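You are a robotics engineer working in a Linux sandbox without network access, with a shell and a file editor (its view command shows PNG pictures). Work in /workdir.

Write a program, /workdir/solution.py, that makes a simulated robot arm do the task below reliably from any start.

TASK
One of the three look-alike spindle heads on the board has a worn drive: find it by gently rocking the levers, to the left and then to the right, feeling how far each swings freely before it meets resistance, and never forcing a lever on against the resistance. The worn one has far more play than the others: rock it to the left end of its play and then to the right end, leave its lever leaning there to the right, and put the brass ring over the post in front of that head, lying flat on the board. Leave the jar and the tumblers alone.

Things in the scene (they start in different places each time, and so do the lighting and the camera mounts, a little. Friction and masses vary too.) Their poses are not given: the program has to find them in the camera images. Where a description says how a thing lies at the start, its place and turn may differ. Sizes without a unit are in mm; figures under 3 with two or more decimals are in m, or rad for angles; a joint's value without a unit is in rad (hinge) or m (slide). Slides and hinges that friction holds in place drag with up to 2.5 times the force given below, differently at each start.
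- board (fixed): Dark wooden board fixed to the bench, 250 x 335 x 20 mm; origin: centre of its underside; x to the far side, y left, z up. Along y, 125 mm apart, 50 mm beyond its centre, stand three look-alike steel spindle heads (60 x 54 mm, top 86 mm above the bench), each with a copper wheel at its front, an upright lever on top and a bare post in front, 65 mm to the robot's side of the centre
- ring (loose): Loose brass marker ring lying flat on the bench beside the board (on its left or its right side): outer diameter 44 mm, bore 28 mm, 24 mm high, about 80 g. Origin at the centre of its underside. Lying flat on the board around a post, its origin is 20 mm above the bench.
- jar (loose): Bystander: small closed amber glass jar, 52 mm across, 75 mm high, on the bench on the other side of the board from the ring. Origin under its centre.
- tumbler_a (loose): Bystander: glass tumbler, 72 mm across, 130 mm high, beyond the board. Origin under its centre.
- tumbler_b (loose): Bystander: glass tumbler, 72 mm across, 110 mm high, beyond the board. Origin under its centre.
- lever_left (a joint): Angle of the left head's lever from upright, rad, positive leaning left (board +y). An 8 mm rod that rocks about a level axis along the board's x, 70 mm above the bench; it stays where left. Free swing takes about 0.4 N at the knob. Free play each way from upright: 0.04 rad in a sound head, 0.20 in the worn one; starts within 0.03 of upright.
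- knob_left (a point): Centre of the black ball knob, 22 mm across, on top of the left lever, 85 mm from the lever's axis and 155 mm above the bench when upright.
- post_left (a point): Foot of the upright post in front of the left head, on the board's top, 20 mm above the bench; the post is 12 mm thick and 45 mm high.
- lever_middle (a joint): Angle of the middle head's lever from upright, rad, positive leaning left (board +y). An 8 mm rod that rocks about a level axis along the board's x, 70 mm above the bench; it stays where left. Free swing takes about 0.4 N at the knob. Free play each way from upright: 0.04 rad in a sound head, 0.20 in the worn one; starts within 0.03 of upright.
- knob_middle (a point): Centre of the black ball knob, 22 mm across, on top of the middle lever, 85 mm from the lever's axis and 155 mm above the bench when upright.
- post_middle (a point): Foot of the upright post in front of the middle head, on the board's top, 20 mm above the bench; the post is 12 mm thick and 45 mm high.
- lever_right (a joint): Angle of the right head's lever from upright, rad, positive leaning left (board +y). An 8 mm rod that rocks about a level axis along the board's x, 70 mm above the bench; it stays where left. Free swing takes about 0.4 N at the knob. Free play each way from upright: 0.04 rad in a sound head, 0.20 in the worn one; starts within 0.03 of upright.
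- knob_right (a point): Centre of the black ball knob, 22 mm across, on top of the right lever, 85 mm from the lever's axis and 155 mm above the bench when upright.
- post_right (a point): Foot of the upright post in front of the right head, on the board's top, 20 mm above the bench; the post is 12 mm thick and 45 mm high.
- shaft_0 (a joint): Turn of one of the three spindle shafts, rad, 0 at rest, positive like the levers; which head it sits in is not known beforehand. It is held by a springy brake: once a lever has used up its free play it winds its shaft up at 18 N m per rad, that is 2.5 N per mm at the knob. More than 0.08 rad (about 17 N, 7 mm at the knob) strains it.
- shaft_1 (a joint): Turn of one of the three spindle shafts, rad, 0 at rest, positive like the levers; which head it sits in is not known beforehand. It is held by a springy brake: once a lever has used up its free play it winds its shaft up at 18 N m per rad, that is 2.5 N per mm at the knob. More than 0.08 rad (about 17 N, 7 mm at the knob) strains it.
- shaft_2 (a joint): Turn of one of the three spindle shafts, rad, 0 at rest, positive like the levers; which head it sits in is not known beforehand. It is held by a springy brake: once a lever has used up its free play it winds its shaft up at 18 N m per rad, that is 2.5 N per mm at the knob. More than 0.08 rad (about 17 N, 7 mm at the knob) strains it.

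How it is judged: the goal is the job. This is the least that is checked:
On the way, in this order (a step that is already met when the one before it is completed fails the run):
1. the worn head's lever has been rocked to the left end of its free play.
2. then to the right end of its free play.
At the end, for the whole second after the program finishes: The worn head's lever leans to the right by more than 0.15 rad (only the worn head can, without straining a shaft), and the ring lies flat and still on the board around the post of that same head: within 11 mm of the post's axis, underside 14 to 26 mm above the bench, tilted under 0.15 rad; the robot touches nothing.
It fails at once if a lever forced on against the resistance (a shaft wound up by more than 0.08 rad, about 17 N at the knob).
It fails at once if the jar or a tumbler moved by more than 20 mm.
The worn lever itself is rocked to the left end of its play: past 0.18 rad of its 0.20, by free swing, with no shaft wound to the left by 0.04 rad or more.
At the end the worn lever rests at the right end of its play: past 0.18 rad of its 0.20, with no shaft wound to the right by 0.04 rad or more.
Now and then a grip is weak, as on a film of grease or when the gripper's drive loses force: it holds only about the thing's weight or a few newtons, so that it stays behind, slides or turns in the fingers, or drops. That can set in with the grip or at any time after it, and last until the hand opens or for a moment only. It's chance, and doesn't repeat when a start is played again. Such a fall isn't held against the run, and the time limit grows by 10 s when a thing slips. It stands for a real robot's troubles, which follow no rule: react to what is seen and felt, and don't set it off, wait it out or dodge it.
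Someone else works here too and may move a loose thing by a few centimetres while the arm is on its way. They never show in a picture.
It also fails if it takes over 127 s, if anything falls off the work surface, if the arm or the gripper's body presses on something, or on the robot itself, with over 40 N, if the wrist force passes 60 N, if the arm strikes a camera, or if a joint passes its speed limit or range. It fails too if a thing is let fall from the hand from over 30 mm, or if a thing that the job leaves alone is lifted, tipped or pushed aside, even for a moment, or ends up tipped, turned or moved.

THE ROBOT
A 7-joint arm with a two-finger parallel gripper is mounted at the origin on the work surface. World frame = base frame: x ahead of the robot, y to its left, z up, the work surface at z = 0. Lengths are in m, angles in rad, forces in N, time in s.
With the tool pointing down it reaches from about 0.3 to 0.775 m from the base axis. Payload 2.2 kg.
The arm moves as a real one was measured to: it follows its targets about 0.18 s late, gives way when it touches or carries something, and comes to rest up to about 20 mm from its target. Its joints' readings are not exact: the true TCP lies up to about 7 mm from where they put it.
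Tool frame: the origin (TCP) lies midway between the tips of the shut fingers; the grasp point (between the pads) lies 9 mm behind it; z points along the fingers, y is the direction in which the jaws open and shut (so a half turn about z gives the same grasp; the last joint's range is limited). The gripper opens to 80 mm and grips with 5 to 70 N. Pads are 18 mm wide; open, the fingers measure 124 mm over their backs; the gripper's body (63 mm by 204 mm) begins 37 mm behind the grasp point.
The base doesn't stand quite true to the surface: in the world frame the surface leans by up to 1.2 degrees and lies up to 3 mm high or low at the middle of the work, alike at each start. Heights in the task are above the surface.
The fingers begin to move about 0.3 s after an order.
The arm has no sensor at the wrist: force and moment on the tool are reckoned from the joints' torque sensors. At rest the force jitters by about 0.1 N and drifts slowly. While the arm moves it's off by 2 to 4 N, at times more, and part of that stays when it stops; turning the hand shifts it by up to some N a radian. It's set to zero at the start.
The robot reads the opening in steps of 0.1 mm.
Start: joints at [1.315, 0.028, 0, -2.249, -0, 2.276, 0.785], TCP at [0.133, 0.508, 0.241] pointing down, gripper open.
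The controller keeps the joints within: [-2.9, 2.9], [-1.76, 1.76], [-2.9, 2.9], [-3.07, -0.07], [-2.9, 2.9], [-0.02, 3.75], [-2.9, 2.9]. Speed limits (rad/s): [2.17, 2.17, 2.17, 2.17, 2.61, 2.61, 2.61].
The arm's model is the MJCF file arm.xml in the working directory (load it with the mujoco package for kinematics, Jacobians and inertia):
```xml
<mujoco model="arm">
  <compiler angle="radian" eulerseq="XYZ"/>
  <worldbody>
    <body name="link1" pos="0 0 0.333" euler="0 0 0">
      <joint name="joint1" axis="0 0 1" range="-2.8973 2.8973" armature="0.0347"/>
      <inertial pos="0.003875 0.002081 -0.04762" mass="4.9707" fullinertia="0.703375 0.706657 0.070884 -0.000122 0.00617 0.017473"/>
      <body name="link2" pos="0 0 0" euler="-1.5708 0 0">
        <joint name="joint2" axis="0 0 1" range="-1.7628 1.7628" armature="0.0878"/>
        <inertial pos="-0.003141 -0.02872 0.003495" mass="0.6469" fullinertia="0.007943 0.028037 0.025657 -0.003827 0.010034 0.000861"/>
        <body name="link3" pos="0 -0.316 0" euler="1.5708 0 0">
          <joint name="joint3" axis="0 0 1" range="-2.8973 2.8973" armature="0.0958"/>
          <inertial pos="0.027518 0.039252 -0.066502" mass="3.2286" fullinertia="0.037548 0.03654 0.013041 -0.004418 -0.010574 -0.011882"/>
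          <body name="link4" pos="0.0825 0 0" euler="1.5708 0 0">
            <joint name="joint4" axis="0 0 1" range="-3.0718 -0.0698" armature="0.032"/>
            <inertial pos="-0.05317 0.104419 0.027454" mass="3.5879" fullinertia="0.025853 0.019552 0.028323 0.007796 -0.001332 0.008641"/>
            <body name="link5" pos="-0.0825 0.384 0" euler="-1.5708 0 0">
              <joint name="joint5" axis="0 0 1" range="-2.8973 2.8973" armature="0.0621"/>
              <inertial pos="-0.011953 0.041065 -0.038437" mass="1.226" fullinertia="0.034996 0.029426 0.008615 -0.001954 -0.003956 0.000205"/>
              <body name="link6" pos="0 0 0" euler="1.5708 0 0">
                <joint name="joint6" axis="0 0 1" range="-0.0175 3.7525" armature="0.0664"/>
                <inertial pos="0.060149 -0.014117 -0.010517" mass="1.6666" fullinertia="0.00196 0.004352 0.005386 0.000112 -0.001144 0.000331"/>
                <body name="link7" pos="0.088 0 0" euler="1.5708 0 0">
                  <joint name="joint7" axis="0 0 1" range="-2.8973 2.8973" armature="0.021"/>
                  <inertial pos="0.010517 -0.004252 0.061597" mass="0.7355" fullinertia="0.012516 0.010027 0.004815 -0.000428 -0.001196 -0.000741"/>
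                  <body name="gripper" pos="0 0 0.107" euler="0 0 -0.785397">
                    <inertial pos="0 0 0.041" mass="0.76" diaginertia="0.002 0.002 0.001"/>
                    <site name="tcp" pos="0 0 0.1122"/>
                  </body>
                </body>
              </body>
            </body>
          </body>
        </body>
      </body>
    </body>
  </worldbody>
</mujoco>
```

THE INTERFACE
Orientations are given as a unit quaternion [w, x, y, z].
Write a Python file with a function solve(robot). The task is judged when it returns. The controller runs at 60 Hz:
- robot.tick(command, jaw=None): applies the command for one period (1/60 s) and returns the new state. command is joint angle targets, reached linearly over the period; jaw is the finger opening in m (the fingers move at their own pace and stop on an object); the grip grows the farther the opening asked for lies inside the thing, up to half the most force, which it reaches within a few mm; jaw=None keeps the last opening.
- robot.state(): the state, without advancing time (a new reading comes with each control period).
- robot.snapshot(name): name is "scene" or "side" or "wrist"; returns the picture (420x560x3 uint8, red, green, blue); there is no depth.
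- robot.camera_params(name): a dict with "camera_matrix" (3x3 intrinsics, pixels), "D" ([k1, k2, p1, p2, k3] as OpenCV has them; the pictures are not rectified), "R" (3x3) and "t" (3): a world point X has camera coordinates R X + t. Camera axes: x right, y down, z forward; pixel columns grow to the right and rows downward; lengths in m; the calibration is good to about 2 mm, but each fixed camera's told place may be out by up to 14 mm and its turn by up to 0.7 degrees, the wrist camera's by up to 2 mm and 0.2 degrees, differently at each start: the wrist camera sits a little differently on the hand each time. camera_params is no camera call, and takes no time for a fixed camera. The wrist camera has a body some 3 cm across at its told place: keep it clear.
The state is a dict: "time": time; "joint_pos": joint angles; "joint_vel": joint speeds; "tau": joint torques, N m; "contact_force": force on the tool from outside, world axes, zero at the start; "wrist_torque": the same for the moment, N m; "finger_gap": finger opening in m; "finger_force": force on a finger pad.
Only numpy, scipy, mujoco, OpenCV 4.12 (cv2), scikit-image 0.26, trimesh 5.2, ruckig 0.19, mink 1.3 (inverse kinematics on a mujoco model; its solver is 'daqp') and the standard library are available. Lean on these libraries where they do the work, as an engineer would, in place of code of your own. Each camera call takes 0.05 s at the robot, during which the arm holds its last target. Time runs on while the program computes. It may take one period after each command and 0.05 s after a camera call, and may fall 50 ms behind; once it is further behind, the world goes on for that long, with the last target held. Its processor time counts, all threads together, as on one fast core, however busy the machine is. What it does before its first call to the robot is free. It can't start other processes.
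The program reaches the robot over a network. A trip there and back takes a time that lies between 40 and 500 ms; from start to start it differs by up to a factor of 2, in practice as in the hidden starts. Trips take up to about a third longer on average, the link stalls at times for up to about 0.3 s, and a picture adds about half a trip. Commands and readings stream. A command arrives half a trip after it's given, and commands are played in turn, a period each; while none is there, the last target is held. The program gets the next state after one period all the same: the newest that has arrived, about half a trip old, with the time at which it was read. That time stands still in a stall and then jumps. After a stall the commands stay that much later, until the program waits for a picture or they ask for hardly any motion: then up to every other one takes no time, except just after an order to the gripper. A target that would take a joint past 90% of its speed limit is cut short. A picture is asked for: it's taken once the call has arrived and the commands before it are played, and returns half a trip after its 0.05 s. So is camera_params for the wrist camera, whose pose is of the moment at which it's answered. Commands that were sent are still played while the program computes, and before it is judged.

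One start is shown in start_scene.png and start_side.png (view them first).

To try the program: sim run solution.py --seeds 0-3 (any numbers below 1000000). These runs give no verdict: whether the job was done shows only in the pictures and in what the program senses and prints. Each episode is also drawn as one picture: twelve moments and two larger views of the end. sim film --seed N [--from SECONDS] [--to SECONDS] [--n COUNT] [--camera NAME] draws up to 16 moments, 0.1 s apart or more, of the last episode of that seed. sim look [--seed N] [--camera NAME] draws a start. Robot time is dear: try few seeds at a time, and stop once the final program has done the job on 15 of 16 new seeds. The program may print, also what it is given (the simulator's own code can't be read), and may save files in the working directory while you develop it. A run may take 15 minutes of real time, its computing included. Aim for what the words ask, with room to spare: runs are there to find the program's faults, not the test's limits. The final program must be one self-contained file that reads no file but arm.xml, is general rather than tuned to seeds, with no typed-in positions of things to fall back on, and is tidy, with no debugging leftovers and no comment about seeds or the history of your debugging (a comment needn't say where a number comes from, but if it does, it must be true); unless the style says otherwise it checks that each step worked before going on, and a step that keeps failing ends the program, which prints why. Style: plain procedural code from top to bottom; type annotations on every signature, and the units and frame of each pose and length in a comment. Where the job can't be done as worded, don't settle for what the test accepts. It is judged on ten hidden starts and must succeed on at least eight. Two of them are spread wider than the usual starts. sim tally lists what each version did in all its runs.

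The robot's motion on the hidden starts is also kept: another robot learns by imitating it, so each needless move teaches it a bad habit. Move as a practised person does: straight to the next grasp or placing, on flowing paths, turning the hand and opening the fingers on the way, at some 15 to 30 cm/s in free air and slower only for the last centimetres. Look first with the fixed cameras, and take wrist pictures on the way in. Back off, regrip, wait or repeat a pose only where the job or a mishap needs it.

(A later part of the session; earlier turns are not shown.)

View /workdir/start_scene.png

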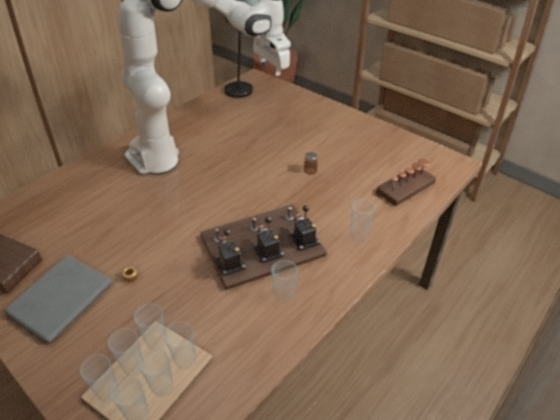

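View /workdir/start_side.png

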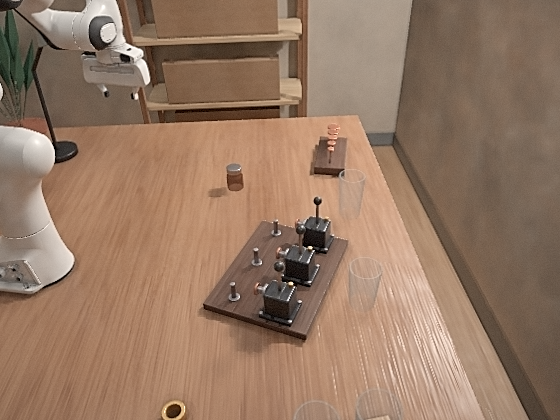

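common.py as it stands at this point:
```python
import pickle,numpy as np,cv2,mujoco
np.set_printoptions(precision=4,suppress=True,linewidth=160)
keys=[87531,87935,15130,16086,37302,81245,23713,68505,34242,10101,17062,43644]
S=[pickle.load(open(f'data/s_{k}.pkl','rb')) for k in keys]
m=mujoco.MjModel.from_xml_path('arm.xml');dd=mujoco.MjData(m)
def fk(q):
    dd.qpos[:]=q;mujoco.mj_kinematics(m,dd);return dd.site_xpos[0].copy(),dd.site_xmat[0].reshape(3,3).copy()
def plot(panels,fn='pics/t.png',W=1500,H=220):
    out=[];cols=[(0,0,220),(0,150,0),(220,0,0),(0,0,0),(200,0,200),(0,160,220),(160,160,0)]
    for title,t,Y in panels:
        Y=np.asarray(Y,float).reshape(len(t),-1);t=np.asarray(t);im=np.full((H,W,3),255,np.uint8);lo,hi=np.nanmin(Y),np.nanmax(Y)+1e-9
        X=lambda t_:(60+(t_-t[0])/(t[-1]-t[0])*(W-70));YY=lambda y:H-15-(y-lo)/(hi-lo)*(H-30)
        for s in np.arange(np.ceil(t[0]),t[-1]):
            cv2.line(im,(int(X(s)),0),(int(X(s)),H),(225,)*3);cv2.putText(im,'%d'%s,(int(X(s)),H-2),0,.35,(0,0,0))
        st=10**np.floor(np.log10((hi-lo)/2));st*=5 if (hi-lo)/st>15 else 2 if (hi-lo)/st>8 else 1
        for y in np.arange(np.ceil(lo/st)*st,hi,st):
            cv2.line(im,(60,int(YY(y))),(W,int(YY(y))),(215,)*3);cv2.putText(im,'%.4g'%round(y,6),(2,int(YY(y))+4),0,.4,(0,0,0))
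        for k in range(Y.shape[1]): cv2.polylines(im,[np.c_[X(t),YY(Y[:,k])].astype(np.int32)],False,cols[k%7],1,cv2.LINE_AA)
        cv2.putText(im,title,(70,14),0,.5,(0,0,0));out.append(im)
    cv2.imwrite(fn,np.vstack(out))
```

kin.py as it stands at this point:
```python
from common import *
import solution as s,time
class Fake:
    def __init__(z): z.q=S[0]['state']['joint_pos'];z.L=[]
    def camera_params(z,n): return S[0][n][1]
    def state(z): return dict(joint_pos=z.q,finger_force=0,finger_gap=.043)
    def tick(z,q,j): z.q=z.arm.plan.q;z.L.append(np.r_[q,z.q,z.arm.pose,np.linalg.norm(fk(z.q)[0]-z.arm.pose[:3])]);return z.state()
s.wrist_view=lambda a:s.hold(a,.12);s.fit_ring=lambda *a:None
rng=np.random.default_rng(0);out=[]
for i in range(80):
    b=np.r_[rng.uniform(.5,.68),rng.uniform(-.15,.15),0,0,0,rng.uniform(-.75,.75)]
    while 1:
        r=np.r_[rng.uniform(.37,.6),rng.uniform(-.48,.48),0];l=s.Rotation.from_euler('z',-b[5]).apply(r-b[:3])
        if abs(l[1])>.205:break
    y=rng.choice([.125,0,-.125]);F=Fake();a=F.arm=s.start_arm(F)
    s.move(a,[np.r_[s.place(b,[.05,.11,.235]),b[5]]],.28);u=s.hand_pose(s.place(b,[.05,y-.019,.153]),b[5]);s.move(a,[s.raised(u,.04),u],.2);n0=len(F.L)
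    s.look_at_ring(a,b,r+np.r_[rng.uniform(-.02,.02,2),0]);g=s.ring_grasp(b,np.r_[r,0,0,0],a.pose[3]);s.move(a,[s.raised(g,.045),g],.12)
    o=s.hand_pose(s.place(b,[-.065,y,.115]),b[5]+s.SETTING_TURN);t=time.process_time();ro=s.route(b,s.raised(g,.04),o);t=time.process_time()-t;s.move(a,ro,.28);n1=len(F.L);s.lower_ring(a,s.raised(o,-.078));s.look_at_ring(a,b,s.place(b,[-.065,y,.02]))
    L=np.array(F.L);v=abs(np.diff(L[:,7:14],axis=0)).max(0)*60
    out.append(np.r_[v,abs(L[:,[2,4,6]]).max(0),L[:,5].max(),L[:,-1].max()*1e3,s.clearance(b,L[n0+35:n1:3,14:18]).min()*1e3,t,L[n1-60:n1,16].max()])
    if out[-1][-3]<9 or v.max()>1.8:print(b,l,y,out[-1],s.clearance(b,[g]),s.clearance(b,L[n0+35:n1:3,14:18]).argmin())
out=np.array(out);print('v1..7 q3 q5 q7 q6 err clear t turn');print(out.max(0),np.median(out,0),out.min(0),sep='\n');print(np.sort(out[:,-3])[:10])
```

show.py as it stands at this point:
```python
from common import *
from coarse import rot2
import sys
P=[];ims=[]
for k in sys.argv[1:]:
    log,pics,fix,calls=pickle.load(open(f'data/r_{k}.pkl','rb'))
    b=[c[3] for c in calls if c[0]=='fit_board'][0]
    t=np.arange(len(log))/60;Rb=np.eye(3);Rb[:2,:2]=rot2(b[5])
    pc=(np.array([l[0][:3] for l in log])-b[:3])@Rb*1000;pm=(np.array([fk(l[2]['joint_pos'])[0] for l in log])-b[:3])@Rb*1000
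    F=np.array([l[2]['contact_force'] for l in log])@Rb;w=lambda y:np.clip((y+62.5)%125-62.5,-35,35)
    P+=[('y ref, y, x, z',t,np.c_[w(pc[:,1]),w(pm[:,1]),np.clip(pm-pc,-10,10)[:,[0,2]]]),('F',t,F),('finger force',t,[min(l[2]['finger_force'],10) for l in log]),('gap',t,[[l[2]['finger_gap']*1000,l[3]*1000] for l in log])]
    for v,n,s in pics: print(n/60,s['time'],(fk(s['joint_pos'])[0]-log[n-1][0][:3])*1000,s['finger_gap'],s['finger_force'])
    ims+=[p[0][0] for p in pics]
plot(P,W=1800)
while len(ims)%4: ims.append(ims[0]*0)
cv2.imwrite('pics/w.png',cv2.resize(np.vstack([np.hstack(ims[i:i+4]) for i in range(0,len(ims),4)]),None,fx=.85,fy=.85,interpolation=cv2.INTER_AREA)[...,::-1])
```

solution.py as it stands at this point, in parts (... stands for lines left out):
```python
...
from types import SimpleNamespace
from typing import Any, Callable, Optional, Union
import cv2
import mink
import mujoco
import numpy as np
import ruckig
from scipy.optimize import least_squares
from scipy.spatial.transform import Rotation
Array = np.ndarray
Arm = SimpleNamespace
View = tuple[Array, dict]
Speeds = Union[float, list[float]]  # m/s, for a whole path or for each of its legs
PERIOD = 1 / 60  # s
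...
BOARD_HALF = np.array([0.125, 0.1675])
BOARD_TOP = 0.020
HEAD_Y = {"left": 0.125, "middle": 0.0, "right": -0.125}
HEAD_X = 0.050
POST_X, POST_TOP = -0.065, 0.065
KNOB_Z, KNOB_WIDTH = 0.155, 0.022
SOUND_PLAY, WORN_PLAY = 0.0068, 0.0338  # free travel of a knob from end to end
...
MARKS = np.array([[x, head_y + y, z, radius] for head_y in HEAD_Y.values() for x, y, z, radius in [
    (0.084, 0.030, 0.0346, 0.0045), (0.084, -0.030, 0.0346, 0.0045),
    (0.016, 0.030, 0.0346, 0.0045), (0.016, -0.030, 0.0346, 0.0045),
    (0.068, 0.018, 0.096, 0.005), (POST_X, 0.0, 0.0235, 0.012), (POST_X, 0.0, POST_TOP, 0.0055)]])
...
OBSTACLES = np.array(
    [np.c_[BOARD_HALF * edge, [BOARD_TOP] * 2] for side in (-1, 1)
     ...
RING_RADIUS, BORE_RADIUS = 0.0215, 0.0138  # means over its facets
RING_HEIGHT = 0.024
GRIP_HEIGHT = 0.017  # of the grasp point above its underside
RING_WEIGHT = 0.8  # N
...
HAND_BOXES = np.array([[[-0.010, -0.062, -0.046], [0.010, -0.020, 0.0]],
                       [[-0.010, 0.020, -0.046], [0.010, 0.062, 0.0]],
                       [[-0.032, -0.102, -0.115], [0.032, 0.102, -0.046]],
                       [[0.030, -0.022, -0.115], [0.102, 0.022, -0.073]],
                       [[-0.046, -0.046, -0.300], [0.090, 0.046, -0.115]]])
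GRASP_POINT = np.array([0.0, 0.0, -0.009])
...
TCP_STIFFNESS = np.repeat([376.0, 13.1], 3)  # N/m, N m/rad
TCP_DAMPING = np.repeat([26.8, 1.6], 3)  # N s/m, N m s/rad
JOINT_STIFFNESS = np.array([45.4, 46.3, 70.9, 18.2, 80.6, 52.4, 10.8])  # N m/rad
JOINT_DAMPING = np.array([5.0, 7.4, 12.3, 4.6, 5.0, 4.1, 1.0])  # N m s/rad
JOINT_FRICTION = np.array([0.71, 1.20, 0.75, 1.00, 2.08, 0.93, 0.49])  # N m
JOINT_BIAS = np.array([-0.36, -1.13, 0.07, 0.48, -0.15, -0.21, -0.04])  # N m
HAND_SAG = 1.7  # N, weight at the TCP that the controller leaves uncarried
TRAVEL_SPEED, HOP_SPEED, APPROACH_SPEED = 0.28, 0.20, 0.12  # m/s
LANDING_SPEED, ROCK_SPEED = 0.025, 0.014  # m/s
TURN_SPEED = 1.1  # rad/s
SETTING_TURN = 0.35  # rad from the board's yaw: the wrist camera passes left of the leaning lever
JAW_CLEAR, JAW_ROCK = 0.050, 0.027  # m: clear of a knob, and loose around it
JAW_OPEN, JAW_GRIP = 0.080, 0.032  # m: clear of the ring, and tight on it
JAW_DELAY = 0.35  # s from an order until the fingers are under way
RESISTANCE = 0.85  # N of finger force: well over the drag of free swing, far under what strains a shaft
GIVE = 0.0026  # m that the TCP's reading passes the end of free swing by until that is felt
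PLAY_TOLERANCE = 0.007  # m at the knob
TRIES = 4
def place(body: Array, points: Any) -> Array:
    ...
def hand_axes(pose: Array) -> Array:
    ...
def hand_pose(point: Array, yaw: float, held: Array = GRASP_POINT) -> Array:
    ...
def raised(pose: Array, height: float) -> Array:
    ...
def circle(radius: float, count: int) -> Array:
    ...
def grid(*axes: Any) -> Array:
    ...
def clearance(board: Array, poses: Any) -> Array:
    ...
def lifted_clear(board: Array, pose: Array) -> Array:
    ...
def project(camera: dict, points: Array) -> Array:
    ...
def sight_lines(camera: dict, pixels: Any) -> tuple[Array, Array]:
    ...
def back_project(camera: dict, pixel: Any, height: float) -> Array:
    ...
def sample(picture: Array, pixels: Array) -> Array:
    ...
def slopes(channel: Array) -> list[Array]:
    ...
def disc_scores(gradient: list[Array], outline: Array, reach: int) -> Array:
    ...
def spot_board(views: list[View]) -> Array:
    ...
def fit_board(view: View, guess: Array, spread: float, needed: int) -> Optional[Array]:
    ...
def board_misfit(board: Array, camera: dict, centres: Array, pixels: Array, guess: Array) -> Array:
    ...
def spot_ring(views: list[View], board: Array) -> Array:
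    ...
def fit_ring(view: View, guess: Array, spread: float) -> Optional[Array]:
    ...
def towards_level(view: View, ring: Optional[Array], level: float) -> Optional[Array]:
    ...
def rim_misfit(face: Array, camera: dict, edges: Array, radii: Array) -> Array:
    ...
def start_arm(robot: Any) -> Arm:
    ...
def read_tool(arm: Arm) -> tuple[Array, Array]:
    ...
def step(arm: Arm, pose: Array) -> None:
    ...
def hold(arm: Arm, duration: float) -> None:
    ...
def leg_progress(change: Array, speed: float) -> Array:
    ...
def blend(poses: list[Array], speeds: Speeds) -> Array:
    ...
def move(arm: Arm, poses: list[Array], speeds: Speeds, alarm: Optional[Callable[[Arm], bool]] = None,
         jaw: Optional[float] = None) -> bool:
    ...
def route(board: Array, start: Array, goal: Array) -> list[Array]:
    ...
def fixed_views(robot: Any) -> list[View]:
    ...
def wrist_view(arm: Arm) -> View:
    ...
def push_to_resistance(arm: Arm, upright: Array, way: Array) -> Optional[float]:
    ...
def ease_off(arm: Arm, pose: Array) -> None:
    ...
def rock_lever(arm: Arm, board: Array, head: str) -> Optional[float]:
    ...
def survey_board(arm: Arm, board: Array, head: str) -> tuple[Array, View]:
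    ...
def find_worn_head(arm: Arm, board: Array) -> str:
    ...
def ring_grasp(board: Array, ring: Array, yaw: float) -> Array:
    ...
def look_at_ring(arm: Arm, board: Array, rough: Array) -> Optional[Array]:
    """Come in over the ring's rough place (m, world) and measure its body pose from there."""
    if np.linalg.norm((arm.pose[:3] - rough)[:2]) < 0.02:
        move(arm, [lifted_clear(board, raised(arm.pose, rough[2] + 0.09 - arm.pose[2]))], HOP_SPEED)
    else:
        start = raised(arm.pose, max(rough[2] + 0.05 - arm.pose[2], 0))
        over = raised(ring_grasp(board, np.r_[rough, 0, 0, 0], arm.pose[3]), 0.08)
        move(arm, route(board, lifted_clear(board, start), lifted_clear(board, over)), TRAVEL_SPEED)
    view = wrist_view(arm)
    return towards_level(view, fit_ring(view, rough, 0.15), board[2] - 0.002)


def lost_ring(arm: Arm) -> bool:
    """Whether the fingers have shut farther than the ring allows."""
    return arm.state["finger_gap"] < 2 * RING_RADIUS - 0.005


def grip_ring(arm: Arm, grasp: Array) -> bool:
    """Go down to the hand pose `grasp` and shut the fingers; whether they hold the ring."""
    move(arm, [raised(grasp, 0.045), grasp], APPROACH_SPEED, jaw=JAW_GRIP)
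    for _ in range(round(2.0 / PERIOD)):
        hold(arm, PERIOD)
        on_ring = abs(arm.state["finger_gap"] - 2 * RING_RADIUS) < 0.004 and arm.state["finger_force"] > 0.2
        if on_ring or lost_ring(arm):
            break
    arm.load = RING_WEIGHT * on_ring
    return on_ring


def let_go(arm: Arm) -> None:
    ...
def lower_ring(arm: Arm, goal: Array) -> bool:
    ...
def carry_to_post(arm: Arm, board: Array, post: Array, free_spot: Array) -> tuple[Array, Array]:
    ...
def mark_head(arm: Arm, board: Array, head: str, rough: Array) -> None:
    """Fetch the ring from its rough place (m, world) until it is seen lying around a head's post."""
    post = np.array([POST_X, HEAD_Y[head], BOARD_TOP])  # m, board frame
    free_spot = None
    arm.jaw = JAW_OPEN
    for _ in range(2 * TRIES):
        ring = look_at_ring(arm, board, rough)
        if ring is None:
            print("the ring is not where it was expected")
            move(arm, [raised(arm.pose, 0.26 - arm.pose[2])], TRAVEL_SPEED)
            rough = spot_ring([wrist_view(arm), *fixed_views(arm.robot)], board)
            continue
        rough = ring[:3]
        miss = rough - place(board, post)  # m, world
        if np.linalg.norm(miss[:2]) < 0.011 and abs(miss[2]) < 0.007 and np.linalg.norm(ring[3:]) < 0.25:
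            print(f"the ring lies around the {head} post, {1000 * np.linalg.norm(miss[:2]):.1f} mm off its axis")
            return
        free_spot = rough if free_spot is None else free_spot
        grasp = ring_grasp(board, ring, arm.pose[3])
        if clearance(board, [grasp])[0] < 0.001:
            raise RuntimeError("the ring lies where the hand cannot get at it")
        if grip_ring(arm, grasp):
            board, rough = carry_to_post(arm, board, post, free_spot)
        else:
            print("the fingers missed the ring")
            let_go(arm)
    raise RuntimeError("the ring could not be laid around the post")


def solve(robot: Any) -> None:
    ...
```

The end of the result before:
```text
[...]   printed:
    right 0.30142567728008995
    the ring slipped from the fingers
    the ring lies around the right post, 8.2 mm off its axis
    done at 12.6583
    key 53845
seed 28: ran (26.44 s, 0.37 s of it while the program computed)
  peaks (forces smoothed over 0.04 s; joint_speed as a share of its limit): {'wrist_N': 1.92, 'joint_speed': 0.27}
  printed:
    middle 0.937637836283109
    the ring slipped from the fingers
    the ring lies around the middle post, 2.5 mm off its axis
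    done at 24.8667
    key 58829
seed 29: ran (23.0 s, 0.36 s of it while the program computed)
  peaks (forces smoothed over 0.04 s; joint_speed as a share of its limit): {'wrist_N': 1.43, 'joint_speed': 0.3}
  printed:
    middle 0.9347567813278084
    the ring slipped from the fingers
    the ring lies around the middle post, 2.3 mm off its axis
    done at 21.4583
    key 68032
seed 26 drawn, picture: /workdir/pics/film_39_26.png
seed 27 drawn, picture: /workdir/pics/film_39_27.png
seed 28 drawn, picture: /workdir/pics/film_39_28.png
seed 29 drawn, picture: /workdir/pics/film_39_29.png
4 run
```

```bash
cd /workdir; python - <<'E'
s=open('solution.py').read()
def R(a,b):
    global s
    assert s.count(a)==1,a
    s=s.replace(a,b)
R("def grip_ring(arm: Arm, grasp","def grip_ring(arm: Arm, board: Array, grasp")
R("[raised(grasp, 0.045), grasp]","[*route(board, arm.pose, raised(grasp, 0.045)), grasp]")
R("grip_ring(arm, grasp)","grip_ring(arm, board, grasp)")
open('solution.py','w').write(s)
k=open('kin.py').read().replace("[s.raised(g,.045),g]","[*s.route(b,a.pose,s.raised(g,.045)),g]").replace("if abs(l[1])>.205","if .205<abs(l[1])<.27").replace("s.move(a,[*s.r","na=len(F.L);s.move(a,[*s.r").replace("    o=s.hand_pose","    nb=len(F.L);o=s.hand_pose").replace(".argmin())",".argmin()*3+n0+35,n0,na,nb,n1)").replace("out[-1],s.cl","out[-1][-3],s.cl");open('kin.py','w').write(k)
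E
python kin.py; python insp.py 67308 37967; python - <<'E'
from common import *
import solution as s
for k in (67308,37967,81937,58829,68032):
    log,pics,fix,calls=pickle.load(open(f'data/r_{k}.pkl','rb'))
    for c in calls:
        if c[0]=='fit_ring' and c[1][2]<.1: print(k,'held',(c[3][:3]-c[1][1])*1e3,c[3][3:5])
        elif c[0]=='fit_ring': print(k,'ring',c[3])
        if c[0]=='fit_board': print(k,'board',c[3],max([n for n in range(4,22) if s.fit_board(*c[1][:3],n) is not None],default=0))
E
python show.py 67308 53845 37967 >/dev/null
```

View /workdir/pics/w.png

```text
v1..7 q3 q5 q7 q6 err clear t turn
[ 0.6892  0.7564  0.0001  1.2992  0.0001  0.7648  1.4276  0.0176  0.0087  2.6161  3.037   0.0585 13.0784  0.1115  0.2556]
[ 0.5843  0.5817  0.0001  0.7206  0.      0.5551  0.7775  0.015   0.0063  1.4128  2.814   0.0279 13.0199  0.0186  0.131 ]
[0.5447 0.4214 0.     0.4013 0.     0.3672 0.2783 0.0133 0.0055 0.7851 2.5065 0.0171 9.2668 0.0031 0.106 ]
[ 9.2668 11.8974 12.2063 12.4642 12.6365 12.7178 12.7672 12.8015 12.832  12.845 ]
67308 head -0.125 angle -0.230 plateau 0.43 peak 2.46 boardfits [True, True] board z 3.9 ring z [2.6, 108.6, 22.0] minclear 1.7
37967 head 0.0 angle -0.221 plateau 0.36 peak 2.36 boardfits [True, True] board z 3.9 ring z [-2.3, 102.9, 22.8] minclear 0.0
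67308 board [ 0.5259  0.0218  0.0039 -0.0194  0.0064  0.2096] 17
67308 ring [ 0.3804 -0.2225  0.0026 -0.0221 -0.0037  0.    ]
67308 held [2.3161 1.4368 2.7875] [-0.0239 -0.    ]
67308 board [ 0.5257  0.0236 -0.0004 -0.0235  0.0016  0.2169] 5
67308 ring [ 0.4887 -0.1136  0.022  -0.0341  0.0135  0.    ]
37967 board [ 0.5984 -0.1186  0.0039 -0.0266 -0.0047 -0.2623] 18
37967 ring [ 0.542   0.385  -0.0023 -0.0039 -0.0461  0.    ]
37967 held [-1.3946  0.3075  0.5975] [-0.004  -0.0068]
37967 board [ 0.5986 -0.1147  0.0031 -0.0232 -0.0103 -0.2565] 8
37967 ring [ 0.537  -0.1001  0.0228 -0.0173 -0.0396  0.    ]
81937 board [ 0.5972 -0.0935  0.0041 -0.0227  0.0056  0.1522] 18
81937 ring [ 0.4032  0.2788  0.0011 -0.0412 -0.0122  0.    ]
81937 ring [ 0.4557  0.159   0.0021 -0.013  -0.0146  0.    ]
81937 held [0.6626 1.279  1.3669] [ 0.001  -0.0036]
81937 board [ 0.5979 -0.0913  0.0023 -0.0173  0.0024  0.1578] 9
81937 ring [ 0.534  -0.1031  0.0251 -0.0327 -0.0333  0.    ]
58829 board [ 0.598   0.0308  0.0016 -0.0235 -0.0007  0.2008] 18
58829 ring [ 0.4742 -0.2971  0.0022 -0.0368 -0.0082  0.    ]
58829 ring [ 0.4799 -0.1657 -0.0004 -0.0061  0.0114  0.    ]
58829 held [1.3347 1.9757 3.5032] [-0.0159 -0.0089]
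58829 board [ 0.5964  0.0343  0.0006 -0.019   0.0039  0.206 ] 10
58829 ring [ 0.5352  0.0206  0.0229 -0.0238 -0.0391  0.    ]
68032 board [ 0.5415  0.027   0.0038 -0.0208  0.0032  0.2212] 17
68032 ring [ 0.3958 -0.2222  0.0047 -0.0096 -0.0107  0.    ]
68032 ring [ 0.4195 -0.1149  0.0023 -0.0076  0.0146  0.    ]
68032 held [2.351  1.7813 3.7288] [ 0.003  -0.0127]
68032 board [ 0.5403  0.0298  0.0028 -0.0147  0.0041  0.2276] 9
68032 ring [ 0.4782  0.0136  0.0245 -0.0324 -0.0166  0.    ]
```

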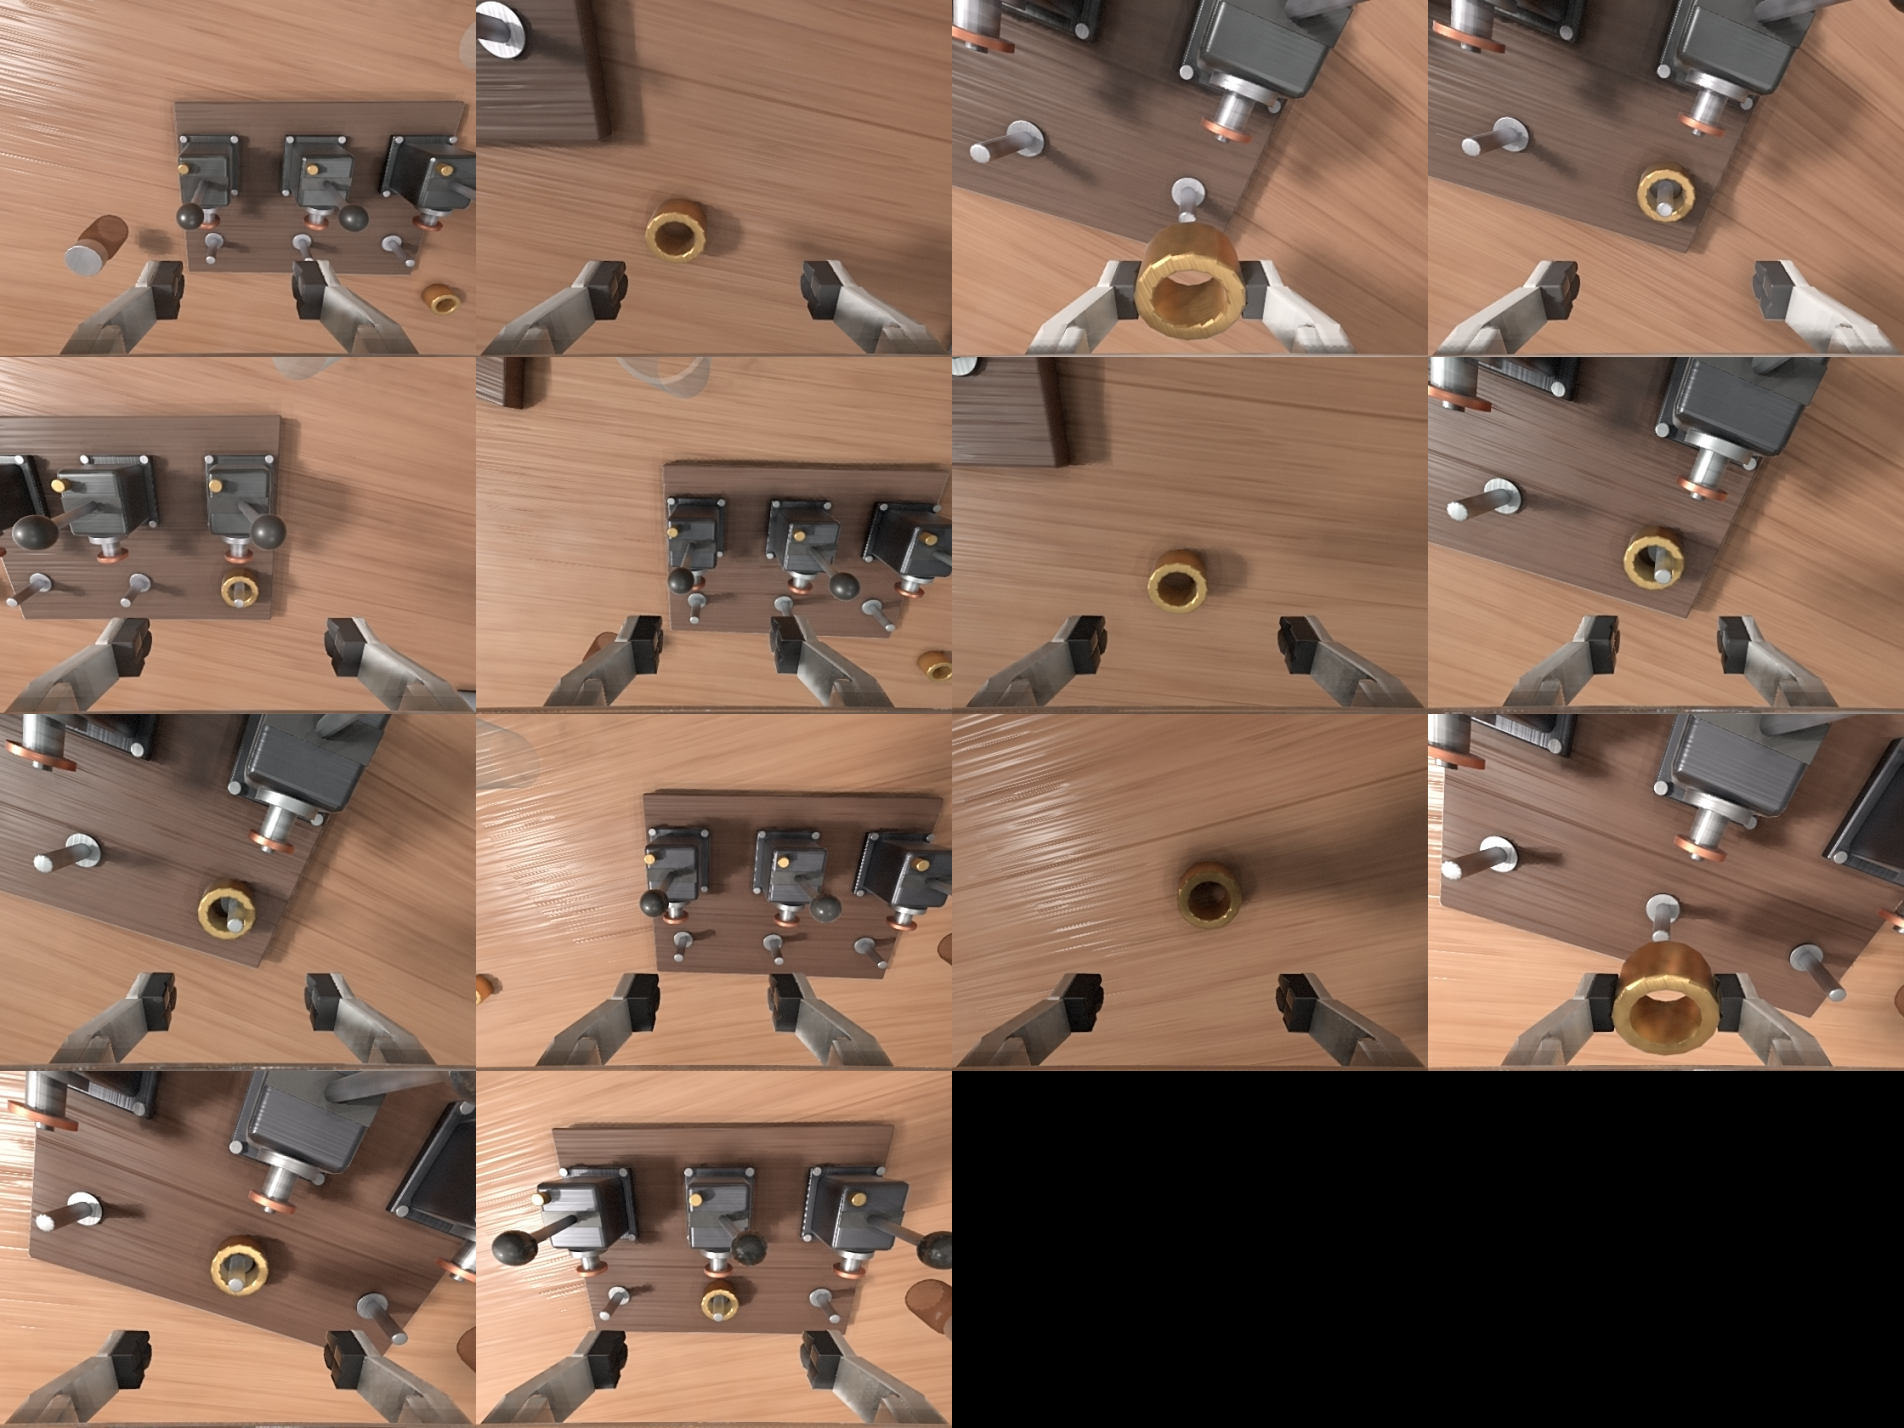

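```bash
cd /workdir; python - <<'E'
s=open('solution.py').read()
a="        over = raised(ring_grasp(board, np.r_[rough, 0, 0, 0], arm.pose[3]), 0.08)\n"
assert a in s
s=s.replace(a,a+"        over[:3] -= 0.02 * hand_axes(over)[:, 0]  # stop short, so the fingers don't hide the ring\n")
open('solution.py','w').write(s)
E
cat > inj.txt <<'E'
N={'rock':0,'look':0,'held':0,'post':0}
_r=rock_lever;_fr=fit_ring;_fb=fit_board
def rock_lever(*a):
    N['rock']+=1;r=_r(*a);return None if N['rock']==1 else r
def fit_ring(v,g,sp):
    r=_fr(v,g,sp);k='look' if sp>.1 else 'held';N[k]+=1
    if N[k]==1:return None
    if k=='look' and N[k]==2:return r+[.035,0,0,0,0,0]
    return r
def fit_board(v,g,sp,n):
    r=_fb(v,g,sp,n)
    if n<8:
        N['post']+=1
        if N['post']==1:return r+[0,.014,0,0,0,0]
    return r
E
cat solution.py rec.txt inj.txt > dev_inj.py; sim run dev_inj.py --seeds 0; sed -n '/^# -* moving/,$p' solution.py; awk 'length>120' solution.py
```

```text
seed 0: ran (65.73 s, 0.57 s of it while the program computed)
  peaks (forces smoothed over 0.04 s; joint_speed as a share of its limit): {'wrist_N': 25.88, 'joint_speed': 0.44}
  printed:
    left lever: no clear feel of both ends
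    left lever: 33.0 mm of free play
    the ring is not where it was expected
    the fingers missed the ring
    the ring has turned in the fingers
    the ring slipped from the fingers
    the ring caught on the post
    the ring lies around the left post, 1.7 mm off its axis
    done at 62.275
    key 87531
seed 0 drawn, picture: /workdir/pics/film_40_0.png
1 run
# ---------------------------------------------------------------- moving

def start_arm(robot: Any) -> Arm:
    """Gather the arm's model, its planned pose and the wrist camera's mount."""
    model = mujoco.MjModel.from_xml_path("arm.xml")
    # With the hand pointing down, joints 3 and 5 can stay as they start.
    arm = Arm(robot=robot, model=model, plan=mink.Configuration(model), read=mink.Configuration(model),
              reach=mink.FrameTask("tcp", "site", position_cost=1.0, orientation_cost=0.5),
              posture=mink.PostureTask(model, cost=[0, 0, 0.3, 0, 0.3, 0, 0]),
              speed=np.zeros(7), lead=np.zeros(7), jaw=JAW_OPEN, load=0.0, last_touch=None)
    arm.camera = robot.camera_params("wrist")
    arm.state = robot.state()
    arm.plan.update(np.array(arm.state["joint_pos"]))
    arm.posture.set_target_from_configuration(arm.plan)
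    tcp, axes = read_tool(arm)
    arm.pose = np.r_[tcp, np.arctan2(axes[1, 0], axes[0, 0])]
    # From here on, arm.camera's R and t apply to points in the tool frame.
    arm.camera = {**arm.camera, "R": arm.camera["R"] @ axes, "t": arm.camera["R"] @ tcp + arm.camera["t"]}
    return arm


def read_tool(arm: Arm) -> tuple[Array, Array]:
    """The TCP (m, world) and the tool's axes, by the newest joint readings."""
    arm.read.update(np.array(arm.state["joint_pos"]))
    frame = arm.read.get_transform_frame_to_world("tcp", "site")
    return frame.translation(), frame.rotation().as_matrix()


def step(arm: Arm, pose: Array) -> None:
    """Advance one period to a hand pose, leading the target so as to cancel lag, friction and sag."""
    arm.reach.set_target(mink.SE3.from_rotation_and_translation(mink.SO3.from_matrix(hand_axes(pose)), pose[:3]))
    speed = mink.solve_ik(arm.plan, [arm.reach, arm.posture], PERIOD, "daqp", damping=1e-4)
    arm.plan.integrate_inplace(speed, PERIOD)
    jacobian = arm.plan.get_frame_jacobian("tcp", "site")  # tool axes
    torque = (arm.plan.get_inertia_matrix() @ (speed - arm.speed) / PERIOD
              + jacobian.T @ (TCP_DAMPING * (jacobian @ speed)) + JOINT_DAMPING * speed
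              + JOINT_FRICTION * np.tanh(speed / 0.004) + JOINT_BIAS
              + jacobian[:3].T @ hand_axes(pose)[2] * (HAND_SAG + arm.load))
    stiffness = jacobian.T @ (TCP_STIFFNESS[:, None] * jacobian) + np.diag(JOINT_STIFFNESS)
    arm.lead += 0.5 * (np.linalg.solve(stiffness, torque) - arm.lead)
    arm.pose, arm.speed = pose, speed
    arm.state = arm.robot.tick(arm.plan.q + arm.lead, arm.jaw)
    if arm.state["finger_force"] > 0:
        arm.last_touch = read_tool(arm)[0]  # m, world


def hold(arm: Arm, duration: float) -> None:
    """Stay at the planned pose for `duration` (s)."""
    for _ in range(round(duration / PERIOD)):
        step(arm, arm.pose)


def leg_progress(change: Array, speed: float) -> Array:
    """Smooth progress from 0 to 1, per period, through a change of hand pose at `speed` (m/s)."""
    length = max(np.linalg.norm(change[:3]), abs(change[3]) * speed / TURN_SPEED, 1e-4)  # m
    limits, profile = ruckig.InputParameter(1), ruckig.Trajectory(1)
    limits.current_position, limits.target_position = [0.0], [length]
    limits.max_velocity, limits.max_acceleration, limits.max_jerk = [speed], [3.2 * speed], [14 * speed]
    ruckig.Ruckig(1).calculate(limits, profile)
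    times = np.arange(PERIOD, profile.duration + PERIOD, PERIOD).clip(0, profile.duration)
    return np.array([profile.at_time(time)[0][0] for time in times]) / length


def blend(poses: list[Array], speeds: Speeds) -> Array:
    """A hand pose per period along the poses; each leg starts while the one before slows down."""
    path, last_count = poses[0][None], 0
    for change, speed in zip(np.diff(poses, axis=0), np.broadcast_to(speeds, len(poses) - 1)):
        if np.abs(change).max() > 1e-5:
            progress = leg_progress(change, speed)
            overlap = min(32, int(0.6 * last_count), int(0.6 * len(progress)))  # periods
            path = np.pad(path, ((0, len(progress) - overlap), (0, 0)), "edge")
            path[-len(progress):] += progress[:, None] * change
            last_count = len(progress)
    return path


def move(arm: Arm, poses: list[Array], speeds: Speeds, alarm: Optional[Callable[[Arm], bool]] = None,
         jaw: Optional[float] = None) -> bool:
    """Flow through hand poses; on an alarm, brake and return False.

    The opening `jaw` (m) is ordered just early enough for the fingers to start on arrival.
    """
    path = blend([arm.pose, *poses], speeds)
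    at, rate = 1.0, 1.0
    while at < len(path) - 1 and rate > 0:
        if rate < 1 or (alarm is not None and alarm(arm)):
            rate -= PERIOD / 0.25
        elif jaw is not None and (len(path) - at) * PERIOD < 0.35:
            arm.jaw = jaw
        before, after = path[int(at):int(at) + 2]
        step(arm, before + at % 1 * (after - before))
        at += rate
    return rate == 1


def route(board: Array, start: Array, goal: Array) -> list[Array]:
    """Hand poses from start to goal: straight if that is clear of the board, else the lowest arch."""
    ends = np.array([start, goal])
    end_gaps = clearance(board, ends) - 0.003  # m
    options = [[start, goal]]
    for height in np.arange(max(start[2], goal[2]), 0.28, 0.025):  # m, world
        for shares in ((0.25, 0.75), (0.0, 0.75), (0.25, 1.0), (0.0, 1.0)):
            vias = [start + share * (goal - start) for share in shares]
            options.append([start, *[raised(via, height - via[2]) for via in vias], goal])
    for poses in options:
        path = blend(poses, TRAVEL_SPEED)[::5]
        # The gap needed (m) narrows towards an end that is itself in a tight spot.
        needed = (end_gaps + 0.2 * np.linalg.norm(path[:, None, :3] - ends[:, :3], axis=2)).min(1)
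        if (clearance(board, path) >= np.minimum(needed, 0.028)).all():
            return poses
    return options[-1]


def fixed_views(robot: Any) -> list[View]:
    """Views from both fixed cameras."""
    return [(robot.snapshot(name), robot.camera_params(name)) for name in ("scene", "side")]


def wrist_view(arm: Arm) -> View:
    """A view from the wrist camera at the end of a move."""
    hold(arm, 0.12)
    picture = arm.robot.snapshot("wrist")
    arm.state = arm.robot.state()
    tcp, axes = read_tool(arm)
    turn = arm.camera["R"] @ axes.T
    return picture, {**arm.camera, "R": turn, "t": arm.camera["t"] - turn @ tcp}


# ---------------------------------------------------------------- the levers

def push_to_resistance(arm: Arm, upright: Array, way: Array) -> Optional[float]:
    """Push the knob along `way` (unit, world) until it resists.

    Returns how far (m) from the hand pose `upright` the free swing ended, or None if it didn't.
    """
    firm = 0  # periods for which the pad has felt more than the drag of free swing
    while True:
        step(arm, arm.pose + np.r_[way, 0] * ROCK_SPEED * PERIOD)
        tcp = read_tool(arm)[0]
        travel, held_back = (tcp - upright[:3]) @ way, (arm.pose[:3] - tcp) @ way  # m
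        firm = firm + 1 if travel > -0.002 and arm.state["finger_force"] > RESISTANCE else 0
        if firm >= 3 or held_back > 0.024:
            return travel - GIVE
        if travel > WORN_PLAY:
            return None


def ease_off(arm: Arm, pose: Array) -> None:
    """Let the lever's spring unwind by drawing the plan back to the hand pose at which it met it."""
    for between in np.linspace(arm.pose, pose, 24)[1:]:
        step(arm, between)


def rock_lever(arm: Arm, board: Array, head: str) -> Optional[float]:
    """Rock a lever between loose fingers, left and then right; its free play (m at the knob), if felt."""
    left = place(board, [0, 1, 0]) - board[:3]
    upright = hand_pose(place(board, [HEAD_X, HEAD_Y[head], KNOB_Z - 0.002]), board[5])
    above = raised(upright, 0.042)
    move(arm, [raised(arm.pose, max(above[2] - arm.pose[2], 0)), above, upright], HOP_SPEED, jaw=JAW_ROCK)
    left_end = push_to_resistance(arm, upright, left)
    right_end = None
    if left_end is not None:
        ease_off(arm, upright + np.r_[left, 0] * left_end)
        right_end = push_to_resistance(arm, upright, -left)
    arm.jaw = JAW_CLEAR
    if right_end is None:
        hold(arm, JAW_DELAY)
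        return None
    ease_off(arm, upright - np.r_[left, 0] * right_end)
    return left_end + right_end - (JAW_ROCK - KNOB_WIDTH)


def survey_board(arm: Arm, board: Array, head: str) -> tuple[Array, View]:
    """Come in over a head and measure the board's body pose from there; also returns the view."""
    for attempt in range(TRIES):
        over = np.r_[place(board, [HEAD_X, 0.9 * HEAD_Y[head], 0.235 + 0.02 * attempt]), board[5]]
        move(arm, [raised(arm.pose, max(KNOB_Z + 0.03 - arm.pose[2], 0)), over], TRAVEL_SPEED)
        view = wrist_view(arm)
        fitted = fit_board(view, board, 0.045, 10)
        if fitted is not None:
            return fitted, view
        board = spot_board([view] if attempt % 2 == 0 else fixed_views(arm.robot))
    raise RuntimeError("the wrist camera cannot make out the heads on the board")


def find_worn_head(arm: Arm, board: Array) -> str:
    """Rock the levers in turn up to the worn one, which is left leaning right; returns its name."""
    for head in HEAD_Y:
        for _ in range(TRIES):
            play = rock_lever(arm, board, head)
            if play is not None:
                print(f"{head} lever: {1000 * play:.1f} mm of free play")
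                if abs(play - WORN_PLAY) < PLAY_TOLERANCE:
                    return head
                if abs(play - SOUND_PLAY) < PLAY_TOLERANCE:
                    break
            print(f"{head} lever: no clear feel of both ends")
            arm.jaw = JAW_OPEN
            board, _ = survey_board(arm, board, head)
        else:
            raise RuntimeError(f"the play of the {head} lever cannot be felt")
    raise RuntimeError("none of the levers has the play of a worn drive")


# ---------------------------------------------------------------- the ring

def ring_grasp(board: Array, ring: Array, yaw: float) -> Array:
    """The hand pose that grasps the ring (body pose) clear of the board, turned least from `yaw` (rad)."""
    point = place(ring, [0, 0, GRIP_HEIGHT])
    turns = np.radians(np.arange(-120, 121, 10))
    turns = turns[np.abs(np.pi / 4 + np.arctan2(point[1], point[0]) - yaw - turns) < 2.6]  # the last joint's range
    poses = [hand_pose(point, yaw + turn) for turn in turns]
    gaps = np.minimum(clearance(board, poses), clearance(board, [raised(pose, 0.05) for pose in poses]))
    return poses[np.argmax(np.minimum(gaps, 0.022) - 0.006 * np.abs(turns))]


def look_at_ring(arm: Arm, board: Array, rough: Array) -> Optional[Array]:
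    """Come in over the ring's rough place (m, world) and measure its body pose from there."""
    if np.linalg.norm((arm.pose[:3] - rough)[:2]) < 0.02:
        move(arm, [lifted_clear(board, raised(arm.pose, rough[2] + 0.09 - arm.pose[2]))], HOP_SPEED)
    else:
        start = raised(arm.pose, max(rough[2] + 0.05 - arm.pose[2], 0))
        over = raised(ring_grasp(board, np.r_[rough, 0, 0, 0], arm.pose[3]), 0.08)
        over[:3] -= 0.02 * hand_axes(over)[:, 0]  # stop short, so the fingers don't hide the ring
        move(arm, route(board, lifted_clear(board, start), lifted_clear(board, over)), TRAVEL_SPEED)
    view = wrist_view(arm)
    return towards_level(view, fit_ring(view, rough, 0.15), board[2] - 0.002)


def lost_ring(arm: Arm) -> bool:
    """Whether the fingers have shut farther than the ring allows."""
    return arm.state["finger_gap"] < 2 * RING_RADIUS - 0.005


def grip_ring(arm: Arm, board: Array, grasp: Array) -> bool:
    """Go down to the hand pose `grasp` and shut the fingers; whether they hold the ring."""
    move(arm, [*route(board, arm.pose, raised(grasp, 0.045)), grasp], APPROACH_SPEED, jaw=JAW_GRIP)
    for _ in range(round(2.0 / PERIOD)):
        hold(arm, PERIOD)
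        on_ring = abs(arm.state["finger_gap"] - 2 * RING_RADIUS) < 0.004 and arm.state["finger_force"] > 0.2
        if on_ring or lost_ring(arm):
            break
    arm.load = RING_WEIGHT * on_ring
    return on_ring


def let_go(arm: Arm) -> None:
    """Open the fingers and stay until they have parted."""
    arm.jaw, arm.load = JAW_OPEN, 0.0
    hold(arm, JAW_DELAY)


def lower_ring(arm: Arm, goal: Array) -> bool:
    """Lower the ring from post height to the hand pose `goal`; whether it got down in the fingers."""
    if not move(arm, [raised(goal, 0.062), raised(goal, 0.005), goal],
                [APPROACH_SPEED, APPROACH_SPEED, LANDING_SPEED], alarm=lost_ring):
        return False
    for _ in range(round(1.2 / PERIOD)):
        if read_tool(arm)[0][2] < goal[2] + 0.012:
            return True
        hold(arm, PERIOD)
    return False


def carry_to_post(arm: Arm, board: Array, post: Array, free_spot: Array) -> tuple[Array, Array]:
    """Take the gripped ring to the foot of a post (m, board frame) and set it down around it.

    A ring that has turned in the fingers goes back to `free_spot` (m, world) for a new grip.
    Returns the board's body pose as last seen and where the ring was left (m, world).
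    """
    held = GRASP_POINT + [0, 0, GRIP_HEIGHT]  # m, tool frame: the ring's origin
    over = hand_pose(place(board, post + [0, 0, 0.078]), board[5] + SETTING_TURN, held)
    for _ in range(TRIES):
        if not move(arm, route(board, raised(arm.pose, 0.04), over), TRAVEL_SPEED, alarm=lost_ring):
            break
        view = wrist_view(arm)
        if lost_ring(arm):
            break
        tcp, axes = read_tool(arm)
        expected = tcp + axes @ held  # m, world
        ring = towards_level(view, fit_ring(view, expected, 0.02), expected[2])
        if ring is None or np.linalg.norm(ring[3:]) > 0.35:
            print("the ring has turned in the fingers")
            goal = raised(ring_grasp(board, np.r_[free_spot, 0, 0, 0], arm.pose[3]), 0.008)
            move(arm, route(board, arm.pose, raised(goal, 0.062)), TRAVEL_SPEED)
            lower_ring(arm, goal)
            let_go(arm)
            return board, free_spot
        fitted = fit_board(view, board, 0.015, 4)
        board = board if fitted is None else fitted
        # Aim with the middle of the bore, which allows for a slight tilt.
        middle = (place(ring, [0, 0, RING_HEIGHT / 2]) - tcp) @ axes  # m, tool frame
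        seat = place(board, post + [0, 0, RING_HEIGHT / 2 + 0.001])  # m, world
        if lower_ring(arm, hand_pose(seat, over[3], middle)):
            let_go(arm)
            return board, place(board, post)
        if lost_ring(arm):
            break
        print("the ring caught on the post")
    else:
        raise RuntimeError("the ring will not go over the post")
    print("the ring slipped from the fingers")
    arm.jaw, arm.load = JAW_OPEN, 0.0
    return board, np.r_[arm.last_touch[:2], board[2]]


def mark_head(arm: Arm, board: Array, head: str, rough: Array) -> None:
    """Fetch the ring from its rough place (m, world) until it is seen lying around a head's post."""
    post = np.array([POST_X, HEAD_Y[head], BOARD_TOP])  # m, board frame
    free_spot = None
    arm.jaw = JAW_OPEN
    for _ in range(2 * TRIES):
        ring = look_at_ring(arm, board, rough)
        if ring is None:
            print("the ring is not where it was expected")
            move(arm, [raised(arm.pose, 0.26 - arm.pose[2])], TRAVEL_SPEED)
            rough = spot_ring([wrist_view(arm), *fixed_views(arm.robot)], board)
            continue
        rough = ring[:3]
        miss = rough - place(board, post)  # m, world
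        if np.linalg.norm(miss[:2]) < 0.011 and abs(miss[2]) < 0.007 and np.linalg.norm(ring[3:]) < 0.25:
            print(f"the ring lies around the {head} post, {1000 * np.linalg.norm(miss[:2]):.1f} mm off its axis")
            return
        free_spot = rough if free_spot is None else free_spot
        grasp = ring_grasp(board, ring, arm.pose[3])
        if clearance(board, [grasp])[0] < 0.001:
            raise RuntimeError("the ring lies where the hand cannot get at it")
        if grip_ring(arm, board, grasp):
            board, rough = carry_to_post(arm, board, post, free_spot)
        else:
            print("the fingers missed the ring")
            let_go(arm)
    raise RuntimeError("the ring could not be laid around the post")


def solve(robot: Any) -> None:
    """Do the job, or print why it could not be done."""
    try:
        arm = start_arm(robot)
        views = fixed_views(robot)
        arm.jaw = JAW_CLEAR
        board, view = survey_board(arm, spot_board(views), "left")
        rough = spot_ring([*views, view], board)
        mark_head(arm, board, find_worn_head(arm, board), rough)
    except RuntimeError as reason:
        print(f"stopped: {reason}")
```

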